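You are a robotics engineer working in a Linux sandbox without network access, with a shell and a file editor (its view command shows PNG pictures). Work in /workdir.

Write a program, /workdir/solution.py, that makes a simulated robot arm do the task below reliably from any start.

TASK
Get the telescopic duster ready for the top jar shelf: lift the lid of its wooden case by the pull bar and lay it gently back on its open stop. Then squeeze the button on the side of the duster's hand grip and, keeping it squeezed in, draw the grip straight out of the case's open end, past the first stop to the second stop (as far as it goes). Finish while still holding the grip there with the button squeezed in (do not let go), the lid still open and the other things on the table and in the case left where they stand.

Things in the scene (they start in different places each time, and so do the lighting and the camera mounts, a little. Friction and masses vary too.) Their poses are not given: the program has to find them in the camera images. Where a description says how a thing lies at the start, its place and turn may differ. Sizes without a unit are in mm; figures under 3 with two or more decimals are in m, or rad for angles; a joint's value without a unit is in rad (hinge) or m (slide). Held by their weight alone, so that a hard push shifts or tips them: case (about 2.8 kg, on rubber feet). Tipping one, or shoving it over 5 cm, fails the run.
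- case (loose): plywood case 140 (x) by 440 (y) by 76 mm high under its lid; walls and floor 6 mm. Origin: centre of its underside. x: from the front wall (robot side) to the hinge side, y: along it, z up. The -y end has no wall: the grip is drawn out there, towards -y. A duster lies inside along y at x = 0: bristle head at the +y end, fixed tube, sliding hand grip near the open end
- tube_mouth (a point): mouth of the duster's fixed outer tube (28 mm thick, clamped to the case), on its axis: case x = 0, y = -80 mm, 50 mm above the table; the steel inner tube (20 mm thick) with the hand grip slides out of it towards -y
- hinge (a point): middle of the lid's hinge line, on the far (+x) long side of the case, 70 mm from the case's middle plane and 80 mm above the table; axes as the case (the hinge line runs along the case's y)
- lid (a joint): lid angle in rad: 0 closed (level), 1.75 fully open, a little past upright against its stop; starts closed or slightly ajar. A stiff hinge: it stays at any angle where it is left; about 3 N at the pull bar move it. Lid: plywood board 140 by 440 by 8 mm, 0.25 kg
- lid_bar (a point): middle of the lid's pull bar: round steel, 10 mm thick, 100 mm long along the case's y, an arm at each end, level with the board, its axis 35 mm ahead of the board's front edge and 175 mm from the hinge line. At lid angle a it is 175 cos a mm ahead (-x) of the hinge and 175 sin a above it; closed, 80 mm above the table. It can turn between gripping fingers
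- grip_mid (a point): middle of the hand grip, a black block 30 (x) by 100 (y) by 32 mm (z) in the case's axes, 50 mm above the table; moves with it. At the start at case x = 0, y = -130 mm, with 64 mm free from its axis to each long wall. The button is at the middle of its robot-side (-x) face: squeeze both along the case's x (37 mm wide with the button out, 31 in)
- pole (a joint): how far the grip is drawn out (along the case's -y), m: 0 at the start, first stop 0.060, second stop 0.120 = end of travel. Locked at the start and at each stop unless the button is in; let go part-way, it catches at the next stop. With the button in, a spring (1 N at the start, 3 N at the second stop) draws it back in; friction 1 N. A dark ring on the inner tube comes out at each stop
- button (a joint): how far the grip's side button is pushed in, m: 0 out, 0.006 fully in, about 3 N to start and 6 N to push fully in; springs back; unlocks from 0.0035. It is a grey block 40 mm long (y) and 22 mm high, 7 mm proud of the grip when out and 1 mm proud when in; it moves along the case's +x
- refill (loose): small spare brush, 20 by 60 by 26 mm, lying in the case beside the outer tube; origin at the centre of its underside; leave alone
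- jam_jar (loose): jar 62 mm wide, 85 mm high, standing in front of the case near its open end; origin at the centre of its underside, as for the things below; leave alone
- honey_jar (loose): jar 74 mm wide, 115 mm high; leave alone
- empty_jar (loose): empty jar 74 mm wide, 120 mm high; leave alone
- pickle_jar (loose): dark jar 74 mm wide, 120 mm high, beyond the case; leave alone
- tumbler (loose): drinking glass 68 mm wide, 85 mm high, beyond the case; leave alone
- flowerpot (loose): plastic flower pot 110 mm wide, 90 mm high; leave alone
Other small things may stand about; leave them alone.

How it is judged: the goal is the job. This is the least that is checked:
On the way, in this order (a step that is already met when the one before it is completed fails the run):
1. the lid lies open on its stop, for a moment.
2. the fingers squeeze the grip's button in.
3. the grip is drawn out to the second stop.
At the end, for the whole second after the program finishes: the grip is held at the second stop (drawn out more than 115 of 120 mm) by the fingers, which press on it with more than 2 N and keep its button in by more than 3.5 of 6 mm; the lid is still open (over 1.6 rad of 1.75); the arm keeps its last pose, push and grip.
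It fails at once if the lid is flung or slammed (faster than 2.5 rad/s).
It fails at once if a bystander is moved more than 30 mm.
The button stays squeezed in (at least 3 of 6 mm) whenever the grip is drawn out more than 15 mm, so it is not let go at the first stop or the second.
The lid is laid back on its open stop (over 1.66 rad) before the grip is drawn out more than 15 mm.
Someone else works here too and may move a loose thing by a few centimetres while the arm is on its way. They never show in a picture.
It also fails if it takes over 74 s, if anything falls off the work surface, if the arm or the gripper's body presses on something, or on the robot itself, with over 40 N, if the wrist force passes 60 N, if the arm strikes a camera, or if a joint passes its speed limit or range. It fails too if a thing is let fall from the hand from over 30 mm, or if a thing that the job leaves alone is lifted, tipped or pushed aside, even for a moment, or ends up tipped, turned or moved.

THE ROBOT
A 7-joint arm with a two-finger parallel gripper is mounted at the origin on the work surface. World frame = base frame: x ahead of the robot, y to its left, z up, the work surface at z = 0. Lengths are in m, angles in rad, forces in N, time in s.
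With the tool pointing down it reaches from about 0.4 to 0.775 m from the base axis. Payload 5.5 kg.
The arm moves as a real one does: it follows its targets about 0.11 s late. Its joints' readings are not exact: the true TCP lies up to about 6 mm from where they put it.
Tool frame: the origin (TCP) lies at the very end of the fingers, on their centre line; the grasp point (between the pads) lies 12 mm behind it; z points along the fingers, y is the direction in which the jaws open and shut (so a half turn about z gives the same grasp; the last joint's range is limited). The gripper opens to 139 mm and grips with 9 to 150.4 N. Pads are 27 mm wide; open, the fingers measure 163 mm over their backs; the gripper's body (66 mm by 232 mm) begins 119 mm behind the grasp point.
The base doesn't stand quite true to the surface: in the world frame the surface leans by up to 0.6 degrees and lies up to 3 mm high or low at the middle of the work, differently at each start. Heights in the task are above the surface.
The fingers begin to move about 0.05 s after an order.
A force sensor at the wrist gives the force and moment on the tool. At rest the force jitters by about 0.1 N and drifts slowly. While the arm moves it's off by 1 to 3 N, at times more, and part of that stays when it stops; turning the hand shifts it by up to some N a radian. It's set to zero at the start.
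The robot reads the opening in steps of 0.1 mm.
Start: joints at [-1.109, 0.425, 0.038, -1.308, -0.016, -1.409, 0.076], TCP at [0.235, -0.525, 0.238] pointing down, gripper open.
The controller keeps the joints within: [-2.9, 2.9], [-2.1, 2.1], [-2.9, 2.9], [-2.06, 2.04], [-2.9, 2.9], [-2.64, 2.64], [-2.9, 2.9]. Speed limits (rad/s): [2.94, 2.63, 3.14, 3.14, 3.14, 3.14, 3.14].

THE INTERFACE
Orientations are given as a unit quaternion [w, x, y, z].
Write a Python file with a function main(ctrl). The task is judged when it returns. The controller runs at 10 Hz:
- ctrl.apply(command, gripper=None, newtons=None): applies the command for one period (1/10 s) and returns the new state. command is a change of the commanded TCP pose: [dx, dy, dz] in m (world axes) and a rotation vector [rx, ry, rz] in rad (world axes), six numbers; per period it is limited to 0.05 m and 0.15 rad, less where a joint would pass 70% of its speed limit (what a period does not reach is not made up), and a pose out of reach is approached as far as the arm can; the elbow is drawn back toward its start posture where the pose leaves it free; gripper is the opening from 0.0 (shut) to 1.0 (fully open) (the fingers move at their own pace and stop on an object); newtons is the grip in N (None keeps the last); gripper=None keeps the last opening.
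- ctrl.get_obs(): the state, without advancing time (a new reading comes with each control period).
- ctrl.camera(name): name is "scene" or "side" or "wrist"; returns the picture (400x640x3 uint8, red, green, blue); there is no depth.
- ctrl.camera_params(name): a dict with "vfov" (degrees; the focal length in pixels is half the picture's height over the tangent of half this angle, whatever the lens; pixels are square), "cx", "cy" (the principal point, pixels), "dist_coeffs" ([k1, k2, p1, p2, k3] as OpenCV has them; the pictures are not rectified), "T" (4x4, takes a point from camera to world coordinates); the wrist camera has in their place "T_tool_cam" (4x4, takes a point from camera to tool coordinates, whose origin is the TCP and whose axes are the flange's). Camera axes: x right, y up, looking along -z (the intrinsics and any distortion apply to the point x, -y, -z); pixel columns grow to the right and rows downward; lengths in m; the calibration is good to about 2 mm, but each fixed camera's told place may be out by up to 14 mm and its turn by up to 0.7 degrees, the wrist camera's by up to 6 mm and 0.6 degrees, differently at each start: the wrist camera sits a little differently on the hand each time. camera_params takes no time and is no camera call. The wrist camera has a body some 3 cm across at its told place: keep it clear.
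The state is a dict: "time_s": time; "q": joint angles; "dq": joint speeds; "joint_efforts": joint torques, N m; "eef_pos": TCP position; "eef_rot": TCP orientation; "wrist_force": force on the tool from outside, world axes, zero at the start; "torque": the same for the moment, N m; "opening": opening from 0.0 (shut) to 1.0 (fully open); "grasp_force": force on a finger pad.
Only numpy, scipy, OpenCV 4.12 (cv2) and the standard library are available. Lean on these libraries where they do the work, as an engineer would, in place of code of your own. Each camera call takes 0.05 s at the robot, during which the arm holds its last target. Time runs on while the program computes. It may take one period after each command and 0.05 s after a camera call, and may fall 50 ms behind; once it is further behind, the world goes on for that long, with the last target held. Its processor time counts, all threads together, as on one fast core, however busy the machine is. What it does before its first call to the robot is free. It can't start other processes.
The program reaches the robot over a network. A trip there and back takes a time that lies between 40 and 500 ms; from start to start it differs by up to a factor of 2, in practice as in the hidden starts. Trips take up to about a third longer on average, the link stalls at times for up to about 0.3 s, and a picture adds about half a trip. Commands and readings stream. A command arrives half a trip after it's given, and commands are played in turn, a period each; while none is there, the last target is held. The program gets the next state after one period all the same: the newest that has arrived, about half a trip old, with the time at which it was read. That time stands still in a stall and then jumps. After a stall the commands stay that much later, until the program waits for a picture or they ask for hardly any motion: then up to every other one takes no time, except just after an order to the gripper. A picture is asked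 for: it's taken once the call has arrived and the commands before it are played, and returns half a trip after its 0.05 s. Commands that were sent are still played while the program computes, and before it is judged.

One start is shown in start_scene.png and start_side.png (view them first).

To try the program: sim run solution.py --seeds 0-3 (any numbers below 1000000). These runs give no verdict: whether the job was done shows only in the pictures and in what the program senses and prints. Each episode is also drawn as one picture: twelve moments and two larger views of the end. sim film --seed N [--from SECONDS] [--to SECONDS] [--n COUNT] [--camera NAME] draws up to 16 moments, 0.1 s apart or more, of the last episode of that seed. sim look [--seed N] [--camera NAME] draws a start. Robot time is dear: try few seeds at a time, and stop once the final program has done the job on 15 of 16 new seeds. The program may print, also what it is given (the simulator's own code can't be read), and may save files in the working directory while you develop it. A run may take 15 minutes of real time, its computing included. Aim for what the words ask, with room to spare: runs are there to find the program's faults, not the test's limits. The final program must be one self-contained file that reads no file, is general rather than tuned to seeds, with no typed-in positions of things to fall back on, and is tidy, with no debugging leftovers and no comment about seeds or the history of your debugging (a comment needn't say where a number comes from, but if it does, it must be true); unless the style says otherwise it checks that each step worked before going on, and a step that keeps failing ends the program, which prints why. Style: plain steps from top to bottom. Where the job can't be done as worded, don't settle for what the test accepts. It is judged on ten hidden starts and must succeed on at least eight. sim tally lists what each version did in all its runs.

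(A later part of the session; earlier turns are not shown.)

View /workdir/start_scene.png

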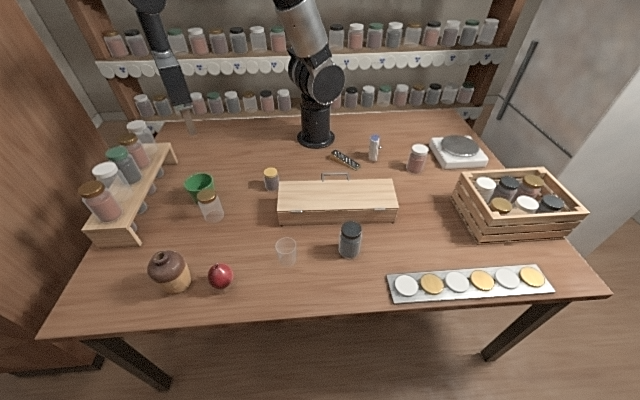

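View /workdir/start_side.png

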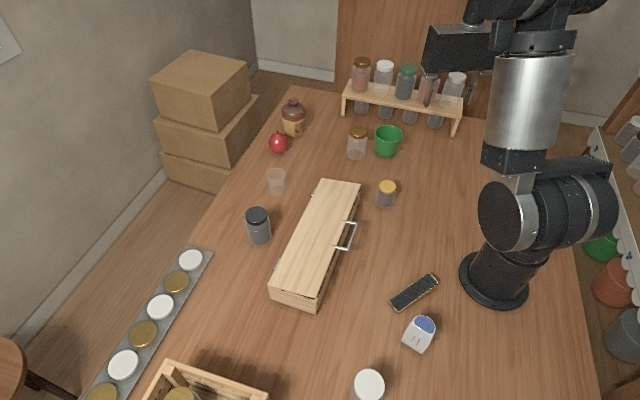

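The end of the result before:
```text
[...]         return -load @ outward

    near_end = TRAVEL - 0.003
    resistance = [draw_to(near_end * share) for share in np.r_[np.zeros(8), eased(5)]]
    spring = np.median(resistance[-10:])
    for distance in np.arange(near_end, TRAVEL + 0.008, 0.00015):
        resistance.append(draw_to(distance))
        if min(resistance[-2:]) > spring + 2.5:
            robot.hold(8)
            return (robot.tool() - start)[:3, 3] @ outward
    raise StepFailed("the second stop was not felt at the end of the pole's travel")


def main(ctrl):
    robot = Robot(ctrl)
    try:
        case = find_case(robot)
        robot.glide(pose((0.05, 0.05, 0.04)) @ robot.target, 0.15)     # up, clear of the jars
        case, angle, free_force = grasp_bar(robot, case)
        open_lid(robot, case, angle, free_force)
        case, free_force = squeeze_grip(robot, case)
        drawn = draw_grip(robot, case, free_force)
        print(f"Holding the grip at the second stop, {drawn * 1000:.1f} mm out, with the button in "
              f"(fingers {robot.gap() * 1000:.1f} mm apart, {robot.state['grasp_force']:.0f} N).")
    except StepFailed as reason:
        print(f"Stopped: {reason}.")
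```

```bash
cd /workdir; python3 - <<'E'
s=open('part3.py').read()
s=s.replace("(0.001, along, 0.001)","(0.001, along, -0.002)").replace("with one fingertip on the middle of the button, or back from it, or along the case","with one fingertip low on the button, or back from it, or along the case")
s=s.replace("SQUEEZED = (0.030, 0.0365)  # the leaning fingers stand about 34 mm apart with the button in, 40 out","SQUEEZED = (0.030, 0.0373)  # the leaning fingers stand about 35 mm apart with the button in, 41 out")
open('part3.py','w').write(s)
open('inj.py','w').write(s.replace("@ np.linalg.inv(camera) @ lid\n","@ np.linalg.inv(camera) @ lid\n            lid = pose((0.02, -0.025, 0)) @ lid\n"))
E
cat part1.py part2.py inj.py hook.py > dev.py; sim run dev.py --seeds 101; f=$(ls -t data/r_* | head -1); python3 show.py $f; python3 sm.py $f
```

View /workdir/m.png

```text
seed 101: ran (60.81 s, 0.19 s of it while the program computed)
  peaks (forces smoothed over 0.04 s; joint_speed as a share of its limit): {'wrist_N': 13.91, 'joint_speed': 0.42}
  printed:
    mount [ 0.0021 -0.0036  0.0035 -0.0008  0.0003  0.0042]
    case [ 0.6543  0.0184 -0.0009  0.      0.     -0.0446] 0.21873386308339127 11.1167
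    confirm [-0.0022 -0.      0.      0.      0.     -0.0313] [0.     0.     0.     0.1333] [-0.003 -0.006] [0. 0. 0. 0.]
    The case is not where it was; measuring it again.
    case [ 0.6342  0.0434 -0.0014  0.      0.     -0.0455] 0.22206902454037947 23.3
    confirm [-0.0034  0.      0.0037 -0.     -0.     -0.0011] [0.     0.4    0.     0.2333] [0.003 0.   ] [1.  1.  0.9 1. ]
    Felt the lid's stop at 1.739 rad.
    stop 1.7386000000000026 1.7263144595543167 [1.6 1.8 1.7 1.7 1.5 2.5 3.9 5.4] [ 0.0009 -0.      0.0012] 41.3167
    grip [-0.0007  0.0007  0.     -0.     -0.      0.0038] [1. 1. 1. 1.] 0.37826891124170886
    lid 1.7272412461997058 [1.]
    The camera shows the lid at 1.727 rad.
    grip [-0.0003  0.0001  0.     -0.     -0.     -0.0019] [1. 1. 1. 1.] 0.37188812847391417
    end [-0.1065  7.7888  0.0454] 0.03372779379956741 24.95628713218821 [-0.2945  0.5364 -0.0387 -1.7119  0.1794 -0.6119  1.1577]
    Holding the grip at the second stop, 120.6 mm out, with the button in (fingers 33.7 mm apart, 25 N).
    data/r_85715.pkl
seed 101 drawn, picture: /workdir/pics/film_20_101.png
1 run
data/r_85715.pkl pic time 0.16 rad -8.8 13.0 draw F [-4.41 -0.03 -5.8 ] [5.95 7.72 6.45] give [0.27 0.   0.31] [-0.21  0.    0.9 ] gap 33.7 33.9
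```

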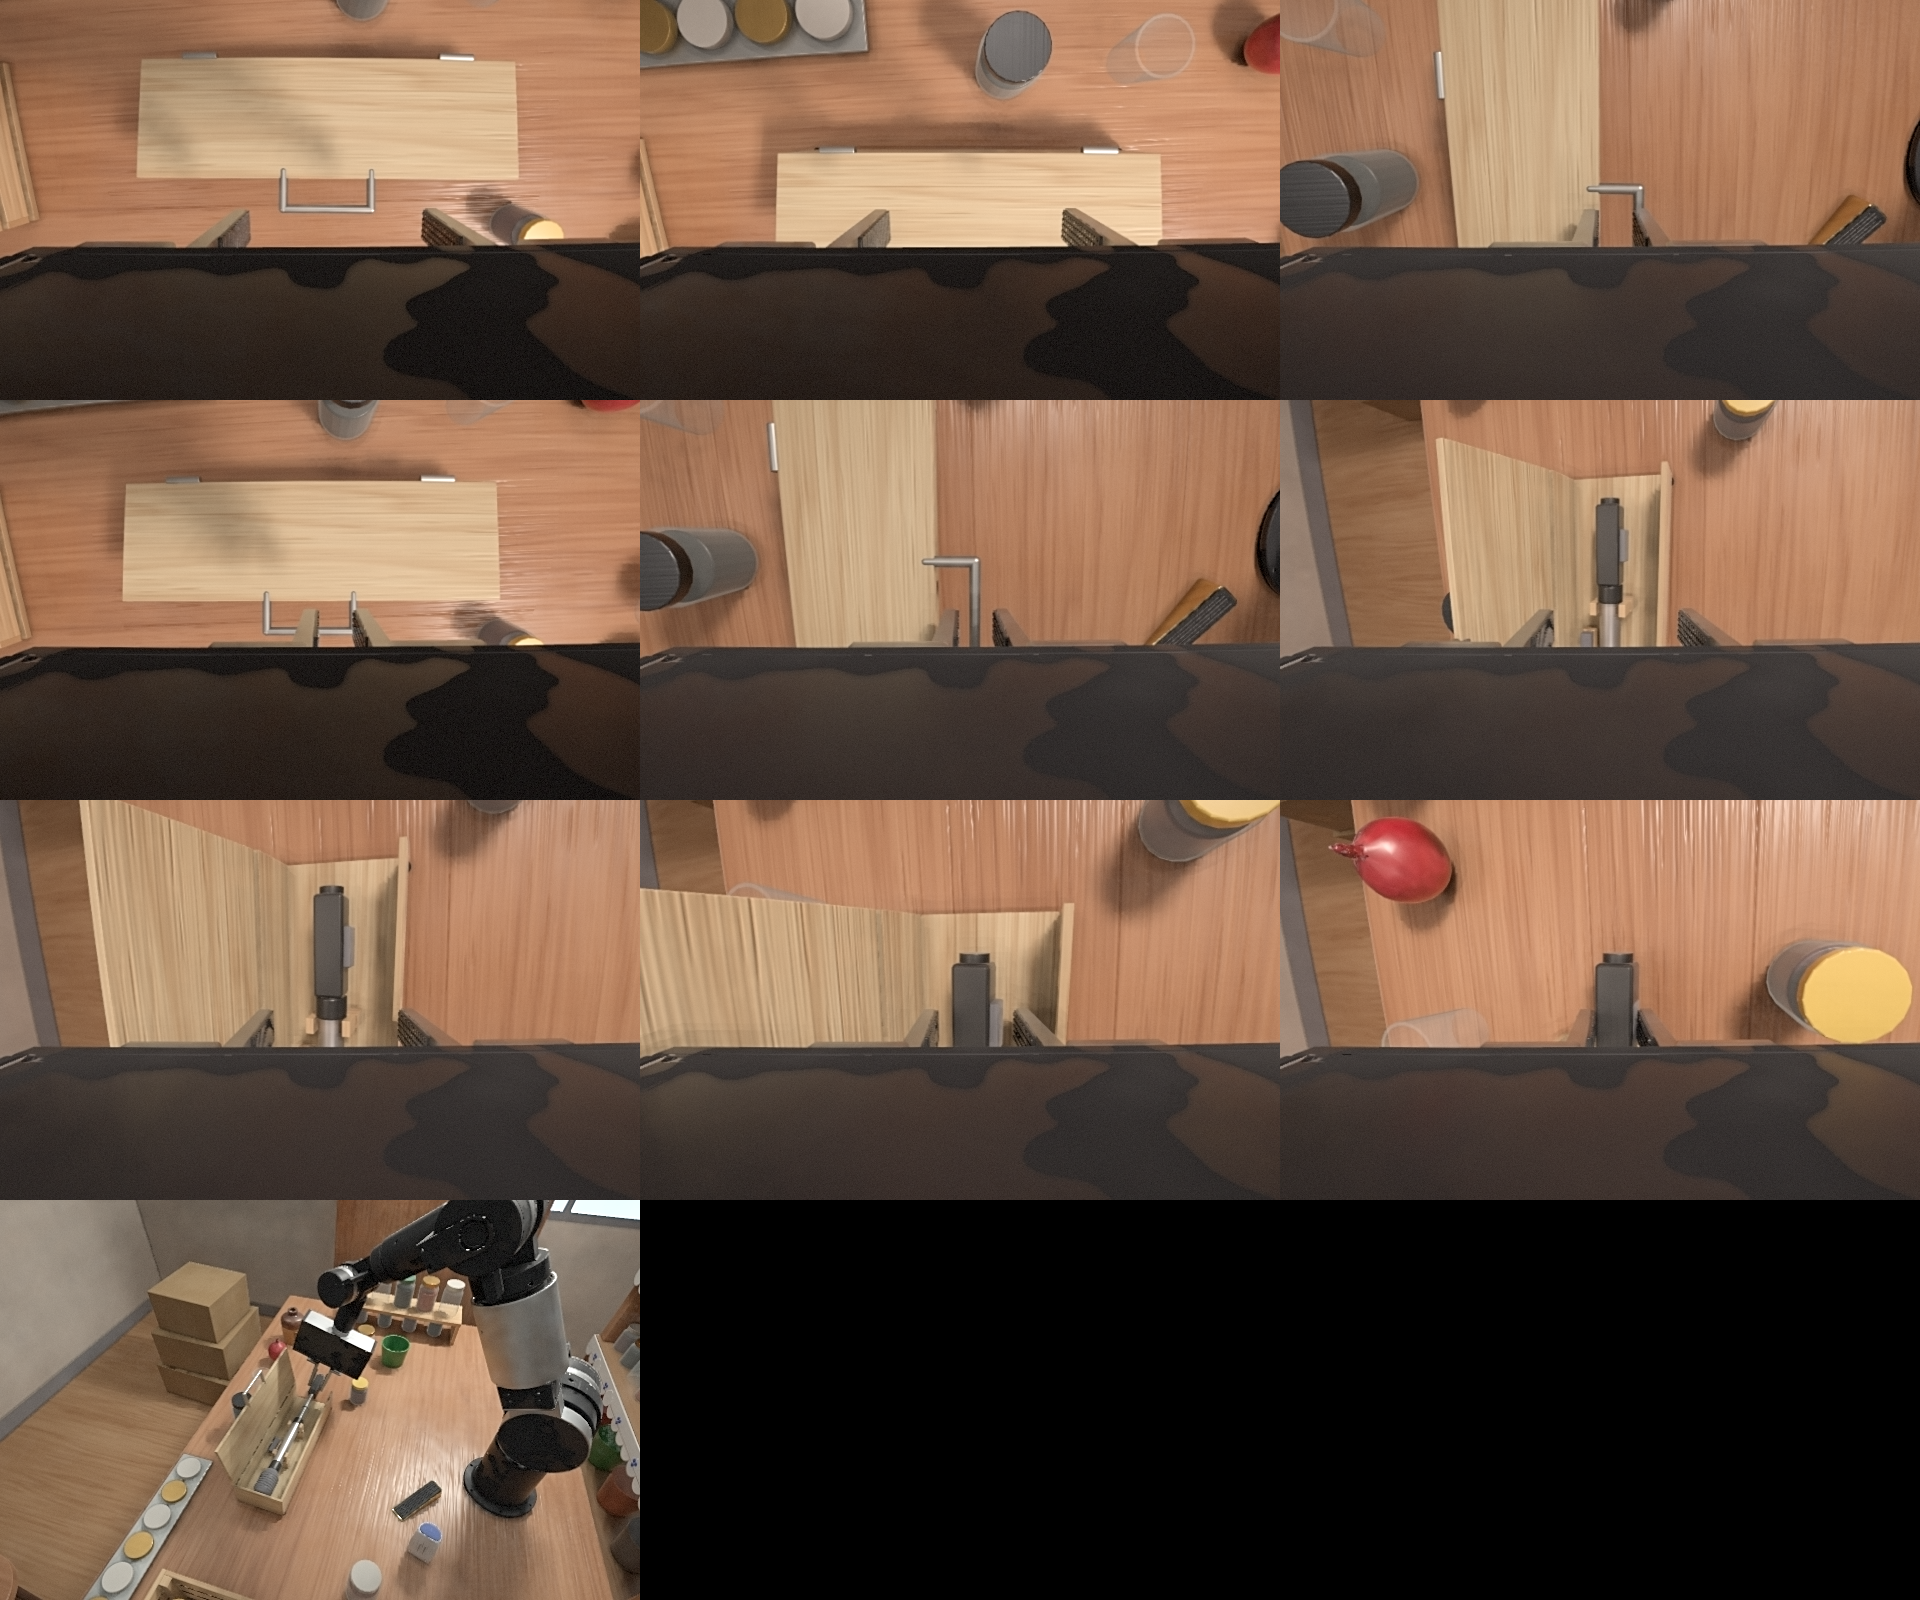

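```bash
cd /workdir; python3 - <<'E'
s=open('part3.py').read()
a=s.index("def confirm_lid(");b=s.index("def hover_over_bar")
s=s[:a]+'''def confirm_lid(view, lid):
    """The lid's pose trimmed by a picture from just above the bar; None if it has been moved."""
    board, edge = fit_outline(view, hinge_side_outline(), lid, [0.02] + [FIXED] * 5, (6, 3))
    bar = slide_outline(view, bar_outline(), lid, 0.010, 0.001)
    bar, rods = fit_outline(view, bar_outline(), bar, [0.002, 0.002] + [FIXED] * 4, (3,))
    shifts = [(np.linalg.inv(lid) @ seen)[0, 3] for seen in (board, bar)]
    print('confirm', np.array(shifts), edge, rods)  #DBG
    if min(edge[0], rods[:2].max(), rods[2:].max()) < 0.5 or np.abs(shifts).max() > 0.005:
        return None
    return lid @ pose((np.mean(shifts), 0, 0))


'''+s[b:]
s=s.replace('''    raise StepFailed("the second stop was not felt''','''    raise StepFailed("the second stop was not felt''')
s=s.replace("returns the case, the lid angle and the free force.","returns the case, lid angle and unloaded force.").replace("returns the case and the free force.","returns the case and the unloaded force.")
open('part3.py','w').write(s)
s=open('part1.py').read()
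s=s.replace('''def raised_lid_outline''','''def hinge_side_outline():
    """The stretch of the lid's hinge side that shows from above the bar, in the lid's frame."""
    z = LID_THICKNESS / 2
    return Outline(np.array([[(0, -0.12, z), (0, -0.01, z)]]), PALE_WOOD)


def raised_lid_outline''').replace("FLOOR = 0.006\n","FLOOR = 0.006                                   # thickness of the case's floor\n").replace(", in the lid's frame: open end, hinge side, far end, front.",", in the lid's frame.")
open('part1.py','w').write(s)
s=open('t3.py').read().replace("    G=[see","    confirm_lid(V(4),L);G=[see")
open('t3.py','w').write(s)
E
python3 t3.py | grep -E 'confirm|pkl|false' | sed 's/moved.*\]//'
```

```text
data/r_06260.pkl [1. 1. 1. 1. 1. 1.] 0.88 0.91 [1.     0.8    1.     0.9333]
confirm [-0.0001  0.0005] [0.9] [1.     1.     0.6667 1.    ]
 bar false accepts 0
data/r_10885.pkl [1. 1. 1. 1. 1. 1.] 0.92 0.93 [1.     0.9    1.     0.9333]
confirm [ 0.0002 -0.0006] [1.] [1. 1. 1. 1.]
 bar false accepts 0
data/r_12389.pkl [1. 1. 1. 1. 1. 1.] 0.87 0.87 [1.     0.8    1.     0.9333]
confirm [-0.001  -0.0006] [1.] [1.     0.9667 1.     1.    ]
 bar false accepts 0
data/r_17095.pkl [1. 1. 1. 1. 1. 1.] 0.62 0.94 [1.     0.8    1.     0.9333]
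confirm [-0.0014 -0.001 ] [1.] [1. 1. 1. 0.]
 bar false accepts 0
data/r_62353.pkl [1. 1. 1. 1. 1. 1.] 0.62 0.86 [1.     0.7667 1.     0.9333]
confirm [-0.0027 -0.0014] [1.] [1.     1.     1.     0.2667]
 bar false accepts 0
data/r_70851.pkl [1. 1. 1. 1. 1. 1.] 0.88 0.94 [1.     0.8667 1.     0.9333]
confirm [-0.0009 -0.001 ] [1.] [0.6333 1.     1.     1.    ]
 bar false accepts 0
data/r_85715.pkl [1. 1. 1. 1. 1. 1.] 0.65 0.76 [1.     0.8    1.     0.9333]
confirm [-0.0009  0.0002] [1.] [1.     0.     1.     0.7667]
Traceback (most recent call last):
  File "/workdir/t3.py", line 13, in <module>
    confirm_lid(V(4),L);G=[see_grip(V(i),C) for i in(5,6)];lid_lies_back(V(5),G[0]@pose(-GRIP))
                                                                              ~~~~^~~~~~~~~~~~
ValueError: matmul: Input operand 0 does not have enough dimensions (has 0, gufunc core with signature (n?,k),(k,m?)->(n?,m?) requires 1)
```

```bash
cd /workdir; mv data/r_85715.pkl data/inj.pkl; python3 t3.py | grep -E 'confirm|false' | sed 's/moved.*\]//' | tail -4; cat part1.py part2.py part3.py | grep -v '#DBG' > solution.py; sim run solution.py --seeds 200-207
```

```text
confirm [-0.0006 -0.0012] [0.9667] [0.3333 1.     0.1    1.    ]
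 bar false accepts 0
confirm [-0.0022 -0.0013] [1.] [1.     0.9    1.     0.5667]
 bar false accepts 0
seed 200: ran (48.98 s, 0.19 s of it while the program computed)
  peaks (forces smoothed over 0.04 s; joint_speed as a share of its limit): {'wrist_N': 23.22, 'joint_speed': 0.39}
  printed:
    Felt the lid's stop at 1.754 rad.
    The camera shows the lid at 1.760 rad.
    Holding the grip at the second stop, 120.8 mm out, with the button in (fingers 35.1 mm apart, 25 N).
seed 201: ran (47.61 s, 0.1 s of it while the program computed)
  peaks (forces smoothed over 0.04 s; joint_speed as a share of its limit): {'wrist_N': 23.13, 'joint_speed': 0.4}
  printed:
    Felt the lid's stop at 1.759 rad.
    The camera shows the lid at 1.753 rad.
    Holding the grip at the second stop, 120.8 mm out, with the button in (fingers 34.9 mm apart, 25 N).
seed 202: ran (49.98 s, 0.14 s of it while the program computed)
  peaks (forces smoothed over 0.04 s; joint_speed as a share of its limit): {'wrist_N': 17.78, 'joint_speed': 0.38}
  printed:
    Felt the lid's stop at 1.748 rad.
    The camera shows the lid at 1.762 rad.
    Holding the grip at the second stop, 121.1 mm out, with the button in (fingers 35.1 mm apart, 24 N).
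seed 203: ran (49.68 s, 0.14 s of it while the program computed)
  peaks (forces smoothed over 0.04 s; joint_speed as a share of its limit): {'wrist_N': 13.47, 'joint_speed': 0.4}
  printed:
    Felt the lid's stop at 1.743 rad.
    The camera shows the lid at 1.764 rad.
    Holding the grip at the second stop, 120.8 mm out, with the button in (fingers 35.1 mm apart, 25 N).
seed 204: ran (52.38 s, 0.14 s of it while the program computed)
  peaks (forces smoothed over 0.04 s; joint_speed as a share of its limit): {'wrist_N': 21.48, 'joint_speed': 0.39}
  printed:
    Felt the lid's stop at 1.765 rad.
    The camera shows the lid at 1.761 rad.
    Holding the grip at the second stop, 121.2 mm out, with the button in (fingers 35.4 mm apart, 25 N).
seed 205: ran (50.23 s, 0.13 s of it while the program computed)
  peaks (forces smoothed over 0.04 s; joint_speed as a share of its limit): {'wrist_N': 13.86, 'joint_speed': 0.41}
  printed:
    Felt the lid's stop at 1.745 rad.
    The camera shows the lid at 1.762 rad.
    Holding the grip at the second stop, 120.8 mm out, with the button in (fingers 35.0 mm apart, 25 N).
seed 206: ran (50.23 s, 0.09 s of it while the program computed)
  peaks (forces smoothed over 0.04 s; joint_speed as a share of its limit): {'wrist_N': 19.41, 'joint_speed': 0.39}
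  printed:
    Felt the lid's stop at 1.747 rad.
    The camera shows the lid at 1.755 rad.
    Holding the grip at the second stop, 120.9 mm out, with the button in (fingers 35.0 mm apart, 25 N).
seed 207: ran (51.52 s, 0.12 s of it while the program computed)
  peaks (forces smoothed over 0.04 s; joint_speed as a share of its limit): {'wrist_N': 18.29, 'joint_speed': 0.41}
  printed:
    Felt the lid's stop at 1.764 rad.
    The camera shows the lid at 1.769 rad.
    Holding the grip at the second stop, 121.0 mm out, with the button in (fingers 35.4 mm apart, 24 N).
seed 200 drawn, picture: /workdir/pics/film_28_200.png
seed 201 drawn, picture: /workdir/pics/film_28_201.png
seed 202 drawn, picture: /workdir/pics/film_28_202.png
seed 203 drawn, picture: /workdir/pics/film_28_203.png
seed 204 drawn, picture: /workdir/pics/film_28_204.png
seed 205 drawn, picture: /workdir/pics/film_28_205.png
seed 206 drawn, picture: /workdir/pics/film_28_206.png
seed 207 drawn, picture: /workdir/pics/film_28_207.png
8 run
```

```bash
cd /workdir; sim run solution.py --seeds 208-215 | grep -v drawn; sim tally; python3 -c "
import cv2,numpy as np,glob
for k,name in((200,'m.png'),(208,'m2.png')):
    T=[]
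    for s in range(k,k+8):
        i=cv2.imread(glob.glob(f'pics/film_*_{s}.png')[0]);T.append(np.hstack([np.vstack([i[:225,:300],i[450:675,900:]]),i[675:,600:]]))
    cv2.imwrite(name,np.vstack([np.hstack(T[i:i+2]) for i in range(0,8,2)]))"
```

View /workdir/m.png

View /workdir/m2.png

```text
seed 208: ran (48.68 s, 0.09 s of it while the program computed)
  peaks (forces smoothed over 0.04 s; joint_speed as a share of its limit): {'wrist_N': 13.6, 'joint_speed': 0.39}
  printed:
    Felt the lid's stop at 1.739 rad.
    The camera shows the lid at 1.750 rad.
    Holding the grip at the second stop, 120.4 mm out, with the button in (fingers 34.6 mm apart, 25 N).
seed 209: ran (49.73 s, 0.09 s of it while the program computed)
  peaks (forces smoothed over 0.04 s; joint_speed as a share of its limit): {'wrist_N': 19.3, 'joint_speed': 0.39}
  printed:
    Felt the lid's stop at 1.767 rad.
    The camera shows the lid at 1.769 rad.
    Holding the grip at the second stop, 120.9 mm out, with the button in (fingers 35.4 mm apart, 25 N).
seed 210: ran (50.94 s, 0.19 s of it while the program computed)
  peaks (forces smoothed over 0.04 s; joint_speed as a share of its limit): {'wrist_N': 16.7, 'joint_speed': 0.39}
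  printed:
    Felt the lid's stop at 1.748 rad.
    The camera shows the lid at 1.767 rad.
    Holding the grip at the second stop, 122.3 mm out, with the button in (fingers 35.1 mm apart, 25 N).
seed 211: ran (51.34 s, 0.14 s of it while the program computed)
  peaks (forces smoothed over 0.04 s; joint_speed as a share of its limit): {'wrist_N': 15.76, 'joint_speed': 0.4}
  printed:
    Felt the lid's stop at 1.759 rad.
    The camera shows the lid at 1.755 rad.
    Holding the grip at the second stop, 120.6 mm out, with the button in (fingers 35.1 mm apart, 25 N).
seed 212: ran (51.78 s, 0.18 s of it while the program computed)
  peaks (forces smoothed over 0.04 s; joint_speed as a share of its limit): {'wrist_N': 23.54, 'joint_speed': 0.38}
  printed:
    Felt the lid's stop at 1.761 rad.
    The camera shows the lid at 1.772 rad.
    Holding the grip at the second stop, 121.0 mm out, with the button in (fingers 35.6 mm apart, 25 N).
seed 213: ran (50.5 s, 0.13 s of it while the program computed)
  peaks (forces smoothed over 0.04 s; joint_speed as a share of its limit): {'wrist_N': 19.64, 'joint_speed': 0.41}
  printed:
    Felt the lid's stop at 1.754 rad.
    The camera shows the lid at 1.758 rad.
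    Holding the grip at the second stop, 120.8 mm out, with the button in (fingers 34.9 mm apart, 25 N).
seed 214: ran (51.8 s, 0.14 s of it while the program computed)
  peaks (forces smoothed over 0.04 s; joint_speed as a share of its limit): {'wrist_N': 21.04, 'joint_speed': 0.41}
  printed:
    Felt the lid's stop at 1.761 rad.
    The camera shows the lid at 1.757 rad.
    Holding the grip at the second stop, 121.4 mm out, with the button in (fingers 35.0 mm apart, 25 N).
seed 215: ran (52.76 s, 0.14 s of it while the program computed)
  peaks (forces smoothed over 0.04 s; joint_speed as a share of its limit): {'wrist_N': 20.16, 'joint_speed': 0.38}
  printed:
    Felt the lid's stop at 1.778 rad.
    The camera shows the lid at 1.784 rad.
    Holding the grip at the second stop, 120.9 mm out, with the button in (fingers 36.1 mm apart, 25 N).
8 run
version 1, probe.py: 1 runs, on seeds 1; peak wrist force 0 N, highest fall 0 mm, largest shift of a thing to be left alone 0 mm
version 2, probe.py: 1 runs, on seeds 5; peak wrist force 2 N, highest fall 0 mm, largest shift of a thing to be left alone 0 mm
version 3, probe2.py: 1 runs, on seeds 5; peak wrist force 2 N, highest fall 0 mm, largest shift of a thing to be left alone 0 mm
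version 4, dev.py: 1 runs, on seeds 5; peak wrist force 15 N, highest fall 0 mm, largest shift of a thing to be left alone 2 mm
version 5, dev.py: 1 runs, on seeds 5; peak wrist force 19 N, highest fall 0 mm, largest shift of a thing to be left alone 1 mm
version 6, dev.py: 4 runs, on seeds 6,8,13,18; peak wrist force 62 N, highest fall 0 mm, largest shift of a thing to be left alone 2 mm
version 7, dev.py: 4 runs, on seeds 0,7-9; peak wrist force 25 N, highest fall 0 mm, largest shift of a thing to be left alone 1 mm
version 8, solution.py: 6 runs, on seeds 8-9,100-103; peak wrist force 24 N, highest fall 0 mm, largest shift of a thing to be left alone 3 mm
version 9, dev.py: 1 runs, on seeds 101; peak wrist force 14 N, highest fall 0 mm, largest shift of a thing to be left alone 2 mm
version 10, solution.py as it stands: 16 runs, on seeds 200-215; peak wrist force 24 N, highest fall 0 mm, largest shift of a thing to be left alone 3 mm
```

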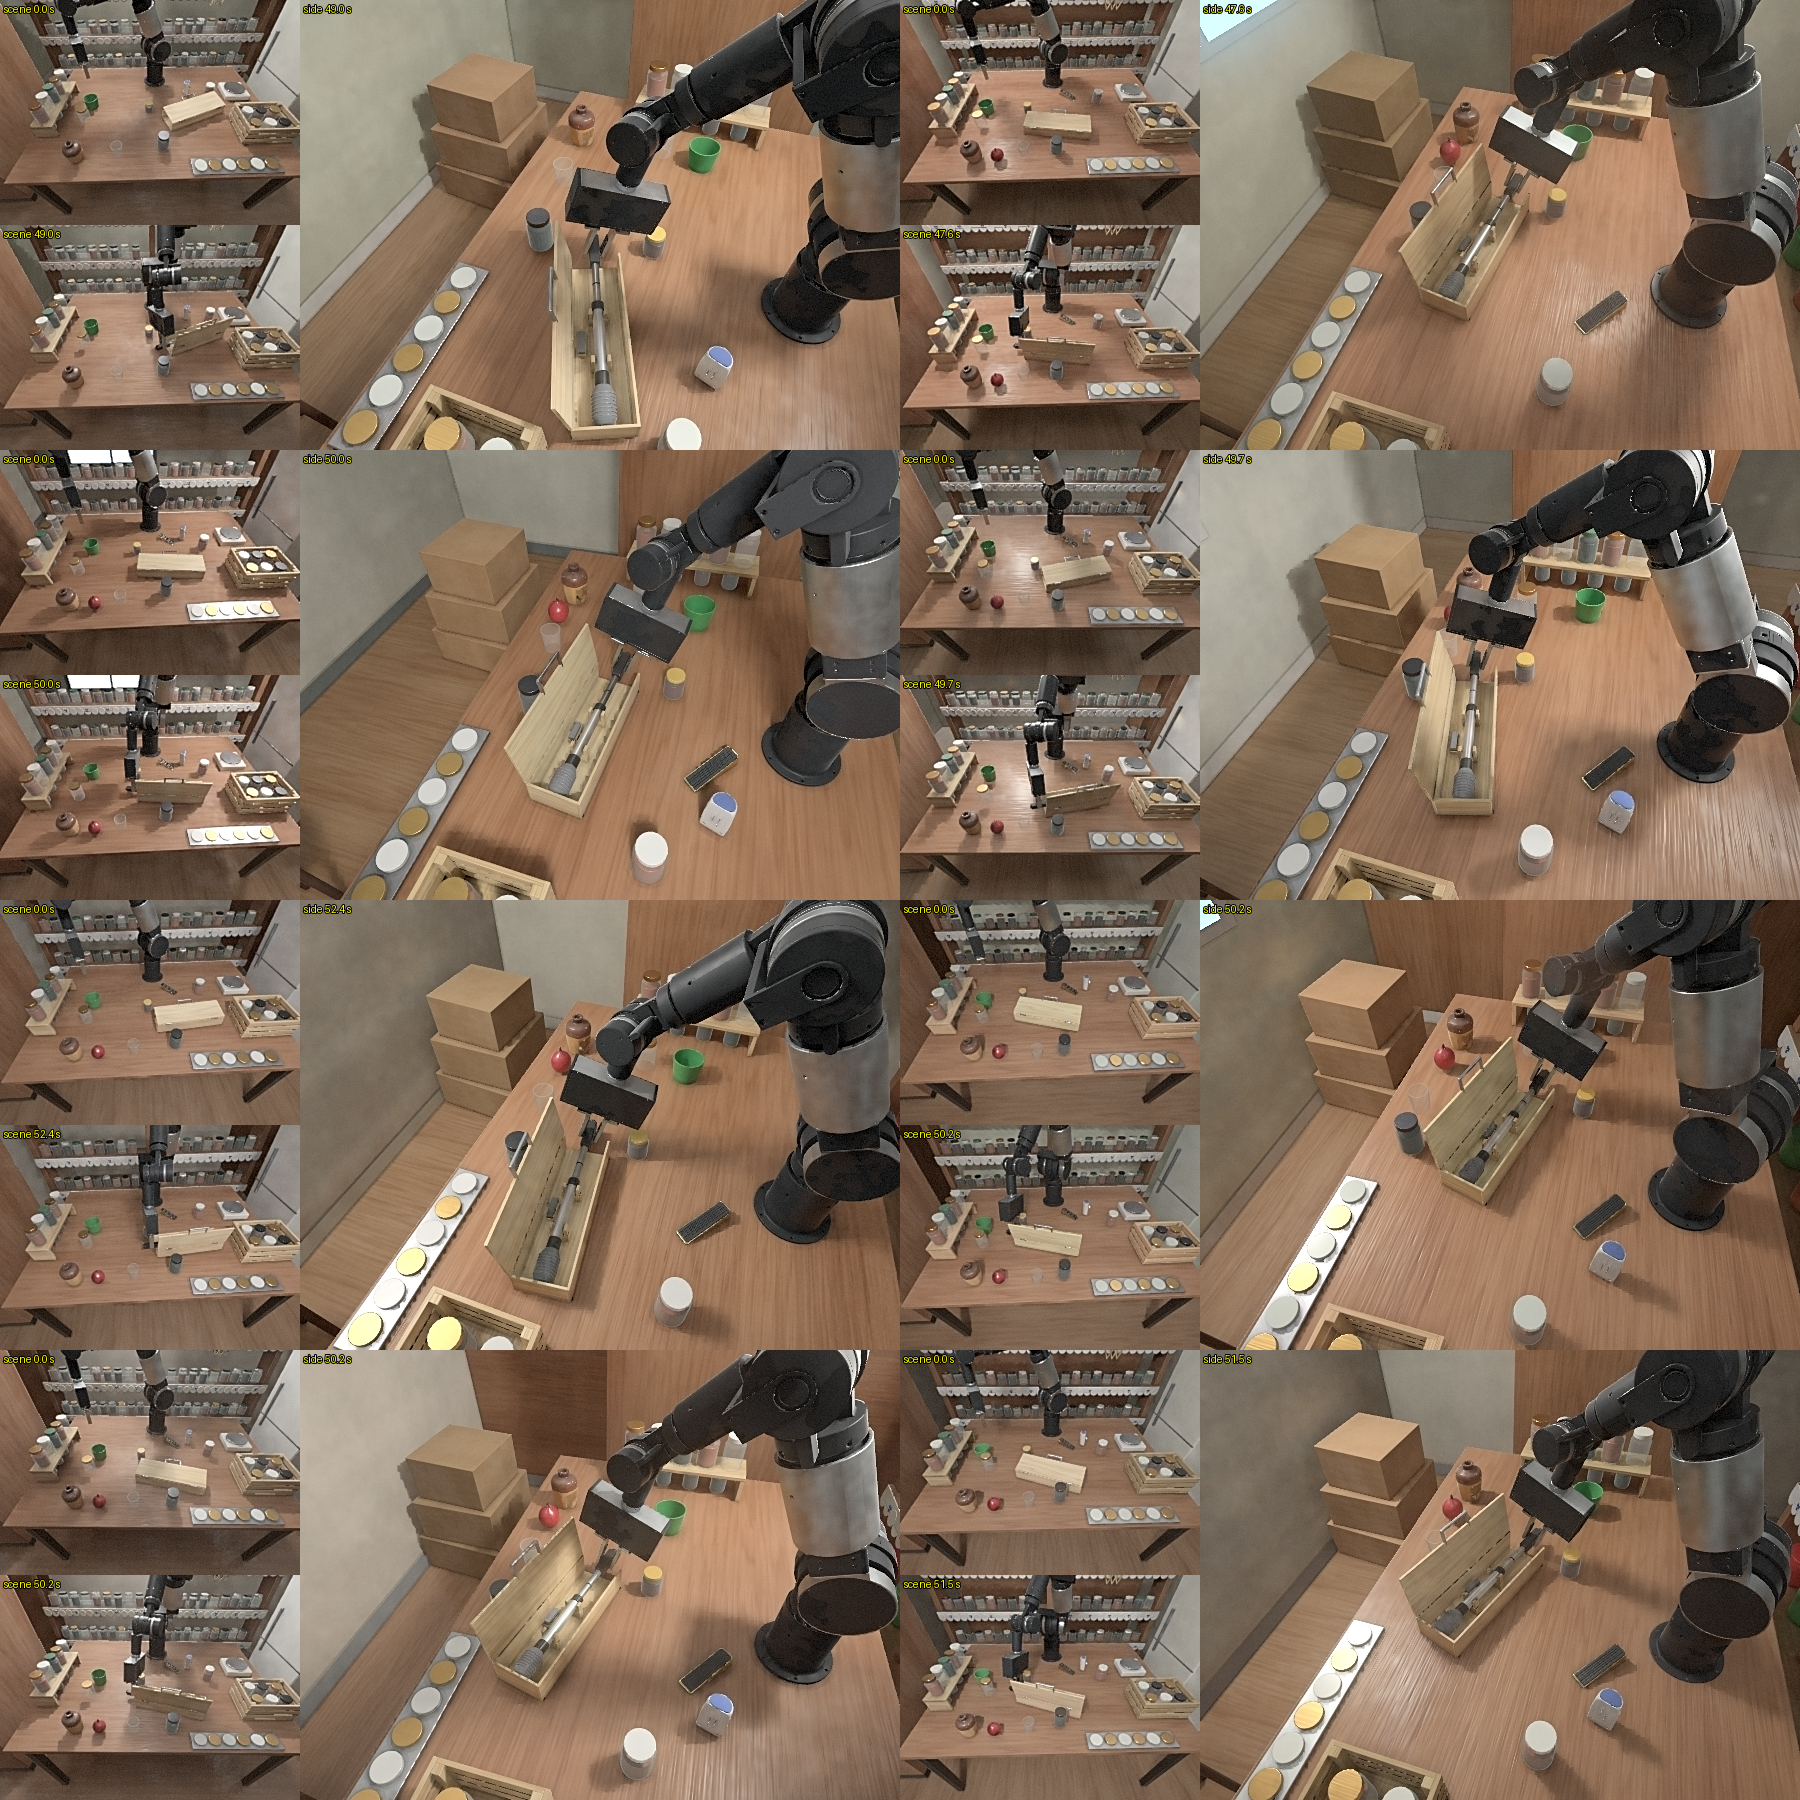

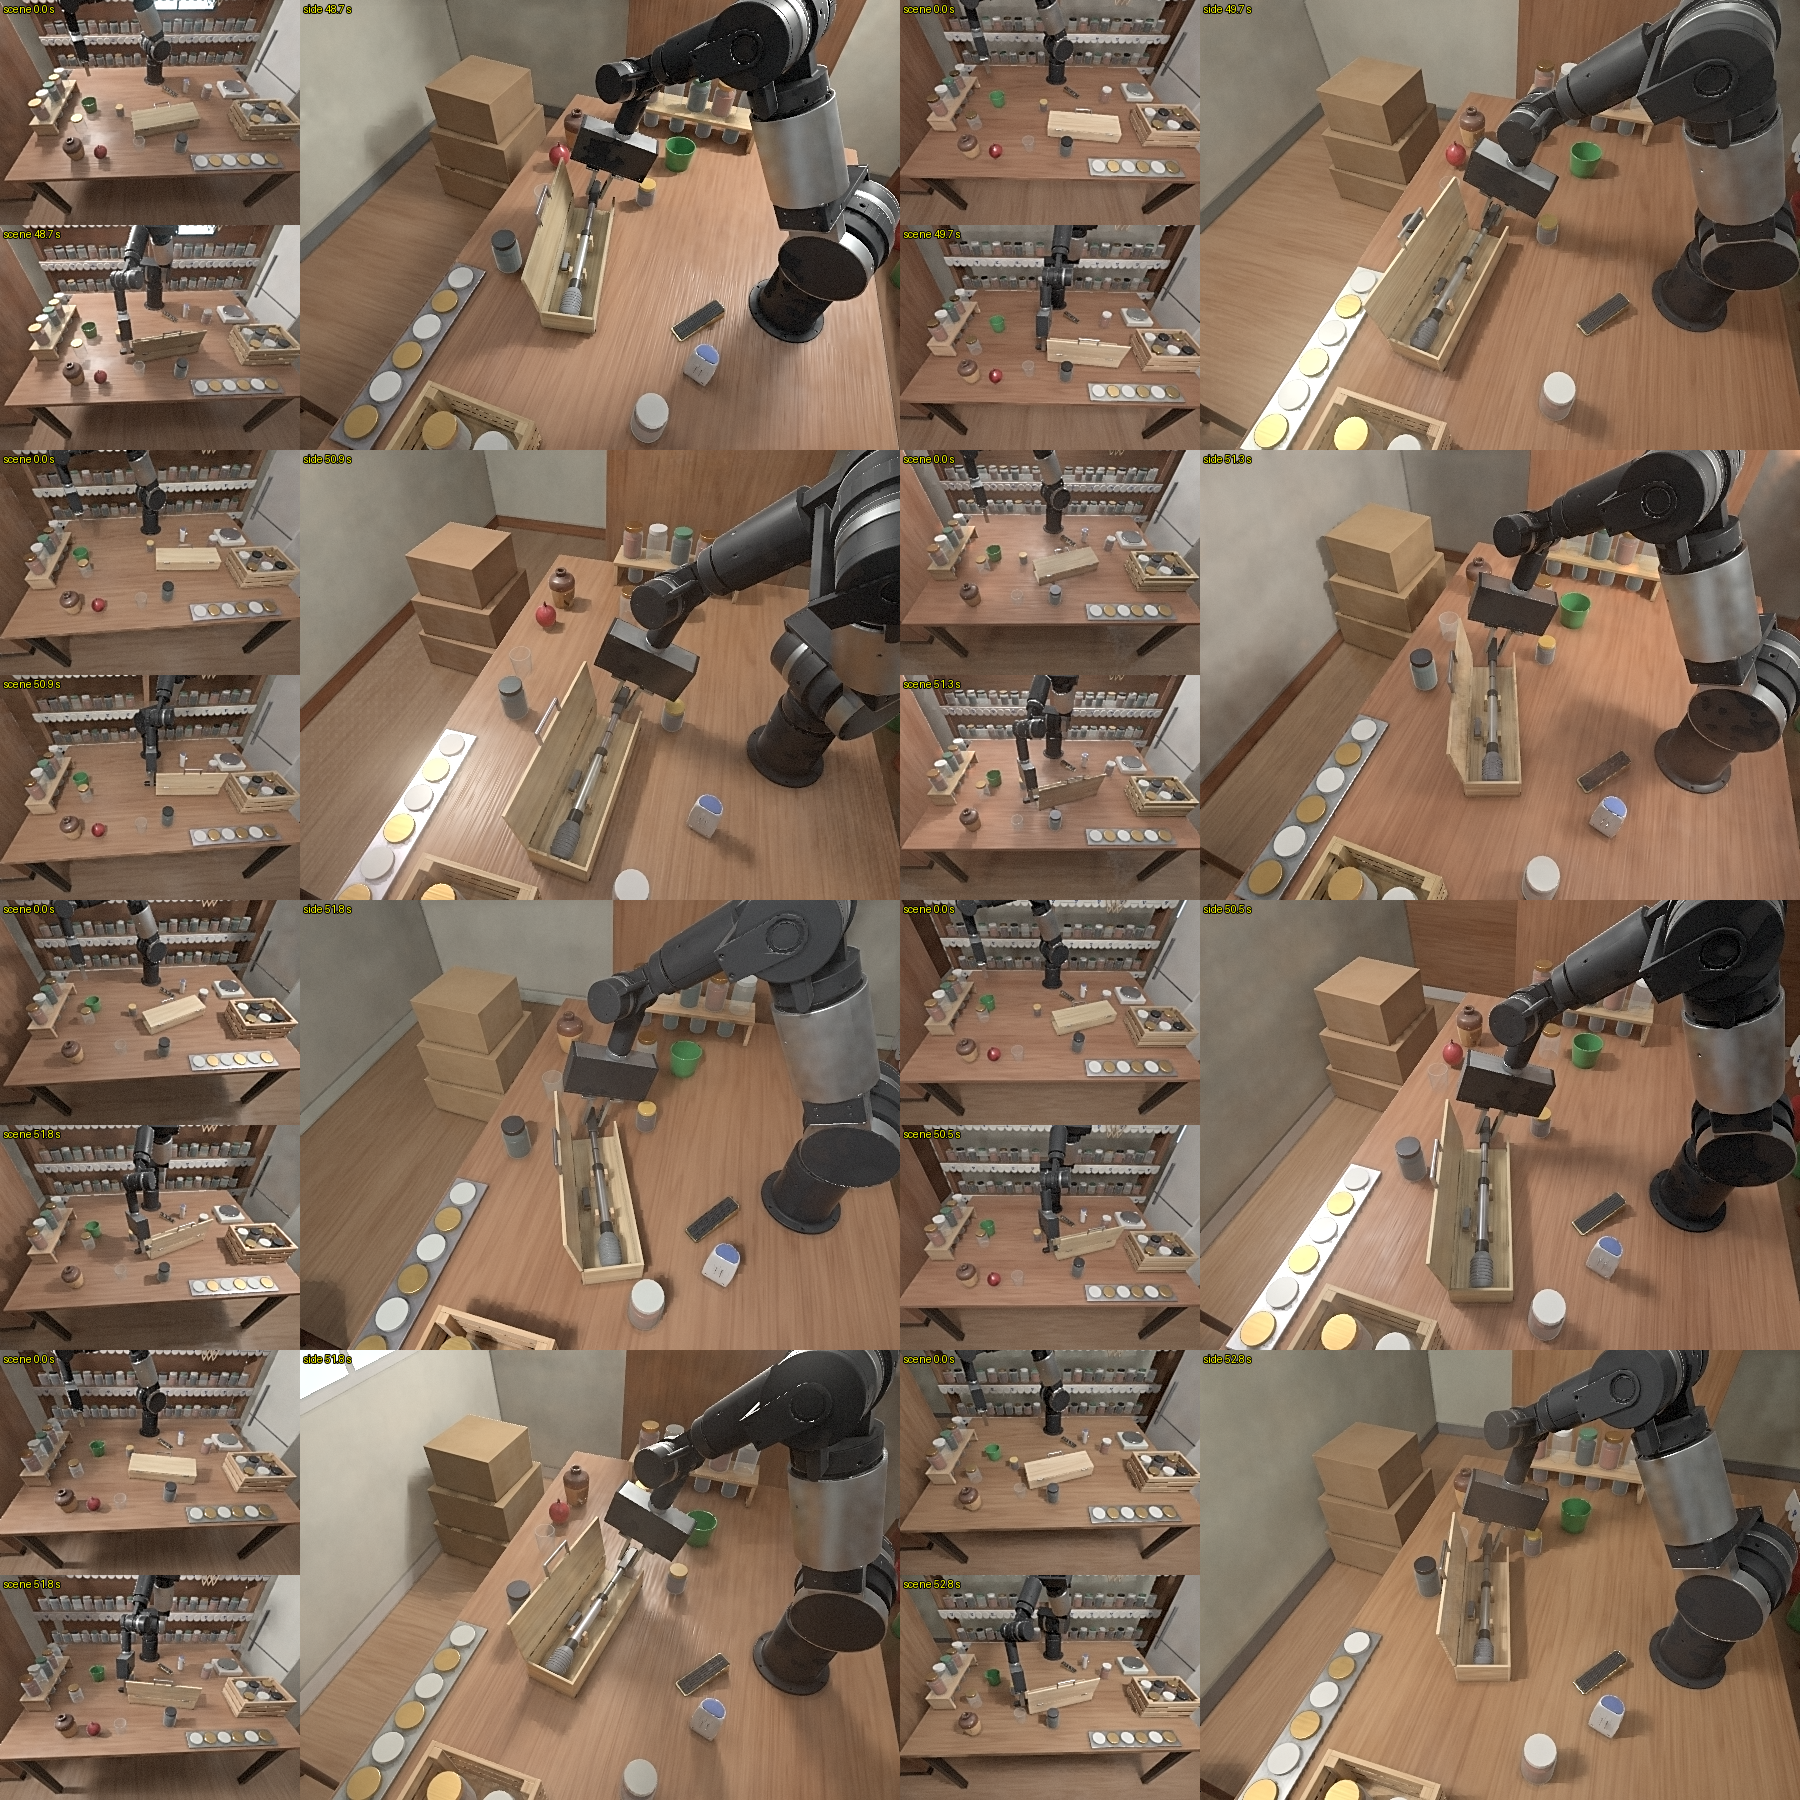

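```bash
cd /workdir; grep -nEi 'DBG|seed|pickle|\bopen\(|TR2?\.' solution.py; grep -n '^import\|^from' solution.py; python3 -m py_compile solution.py && wc -l solution.py; sim tally | tail -1
```

```text
6:from collections import namedtuple
8:import cv2
9:import numpy as np
10:from scipy.optimize import least_squares
11:from scipy.spatial.transform import Rotation
587 solution.py
version 10, solution.py as it stands: 16 runs, on seeds 200-215; peak wrist force 24 N, highest fall 0 mm, largest shift of a thing to be left alone 3 mm
```

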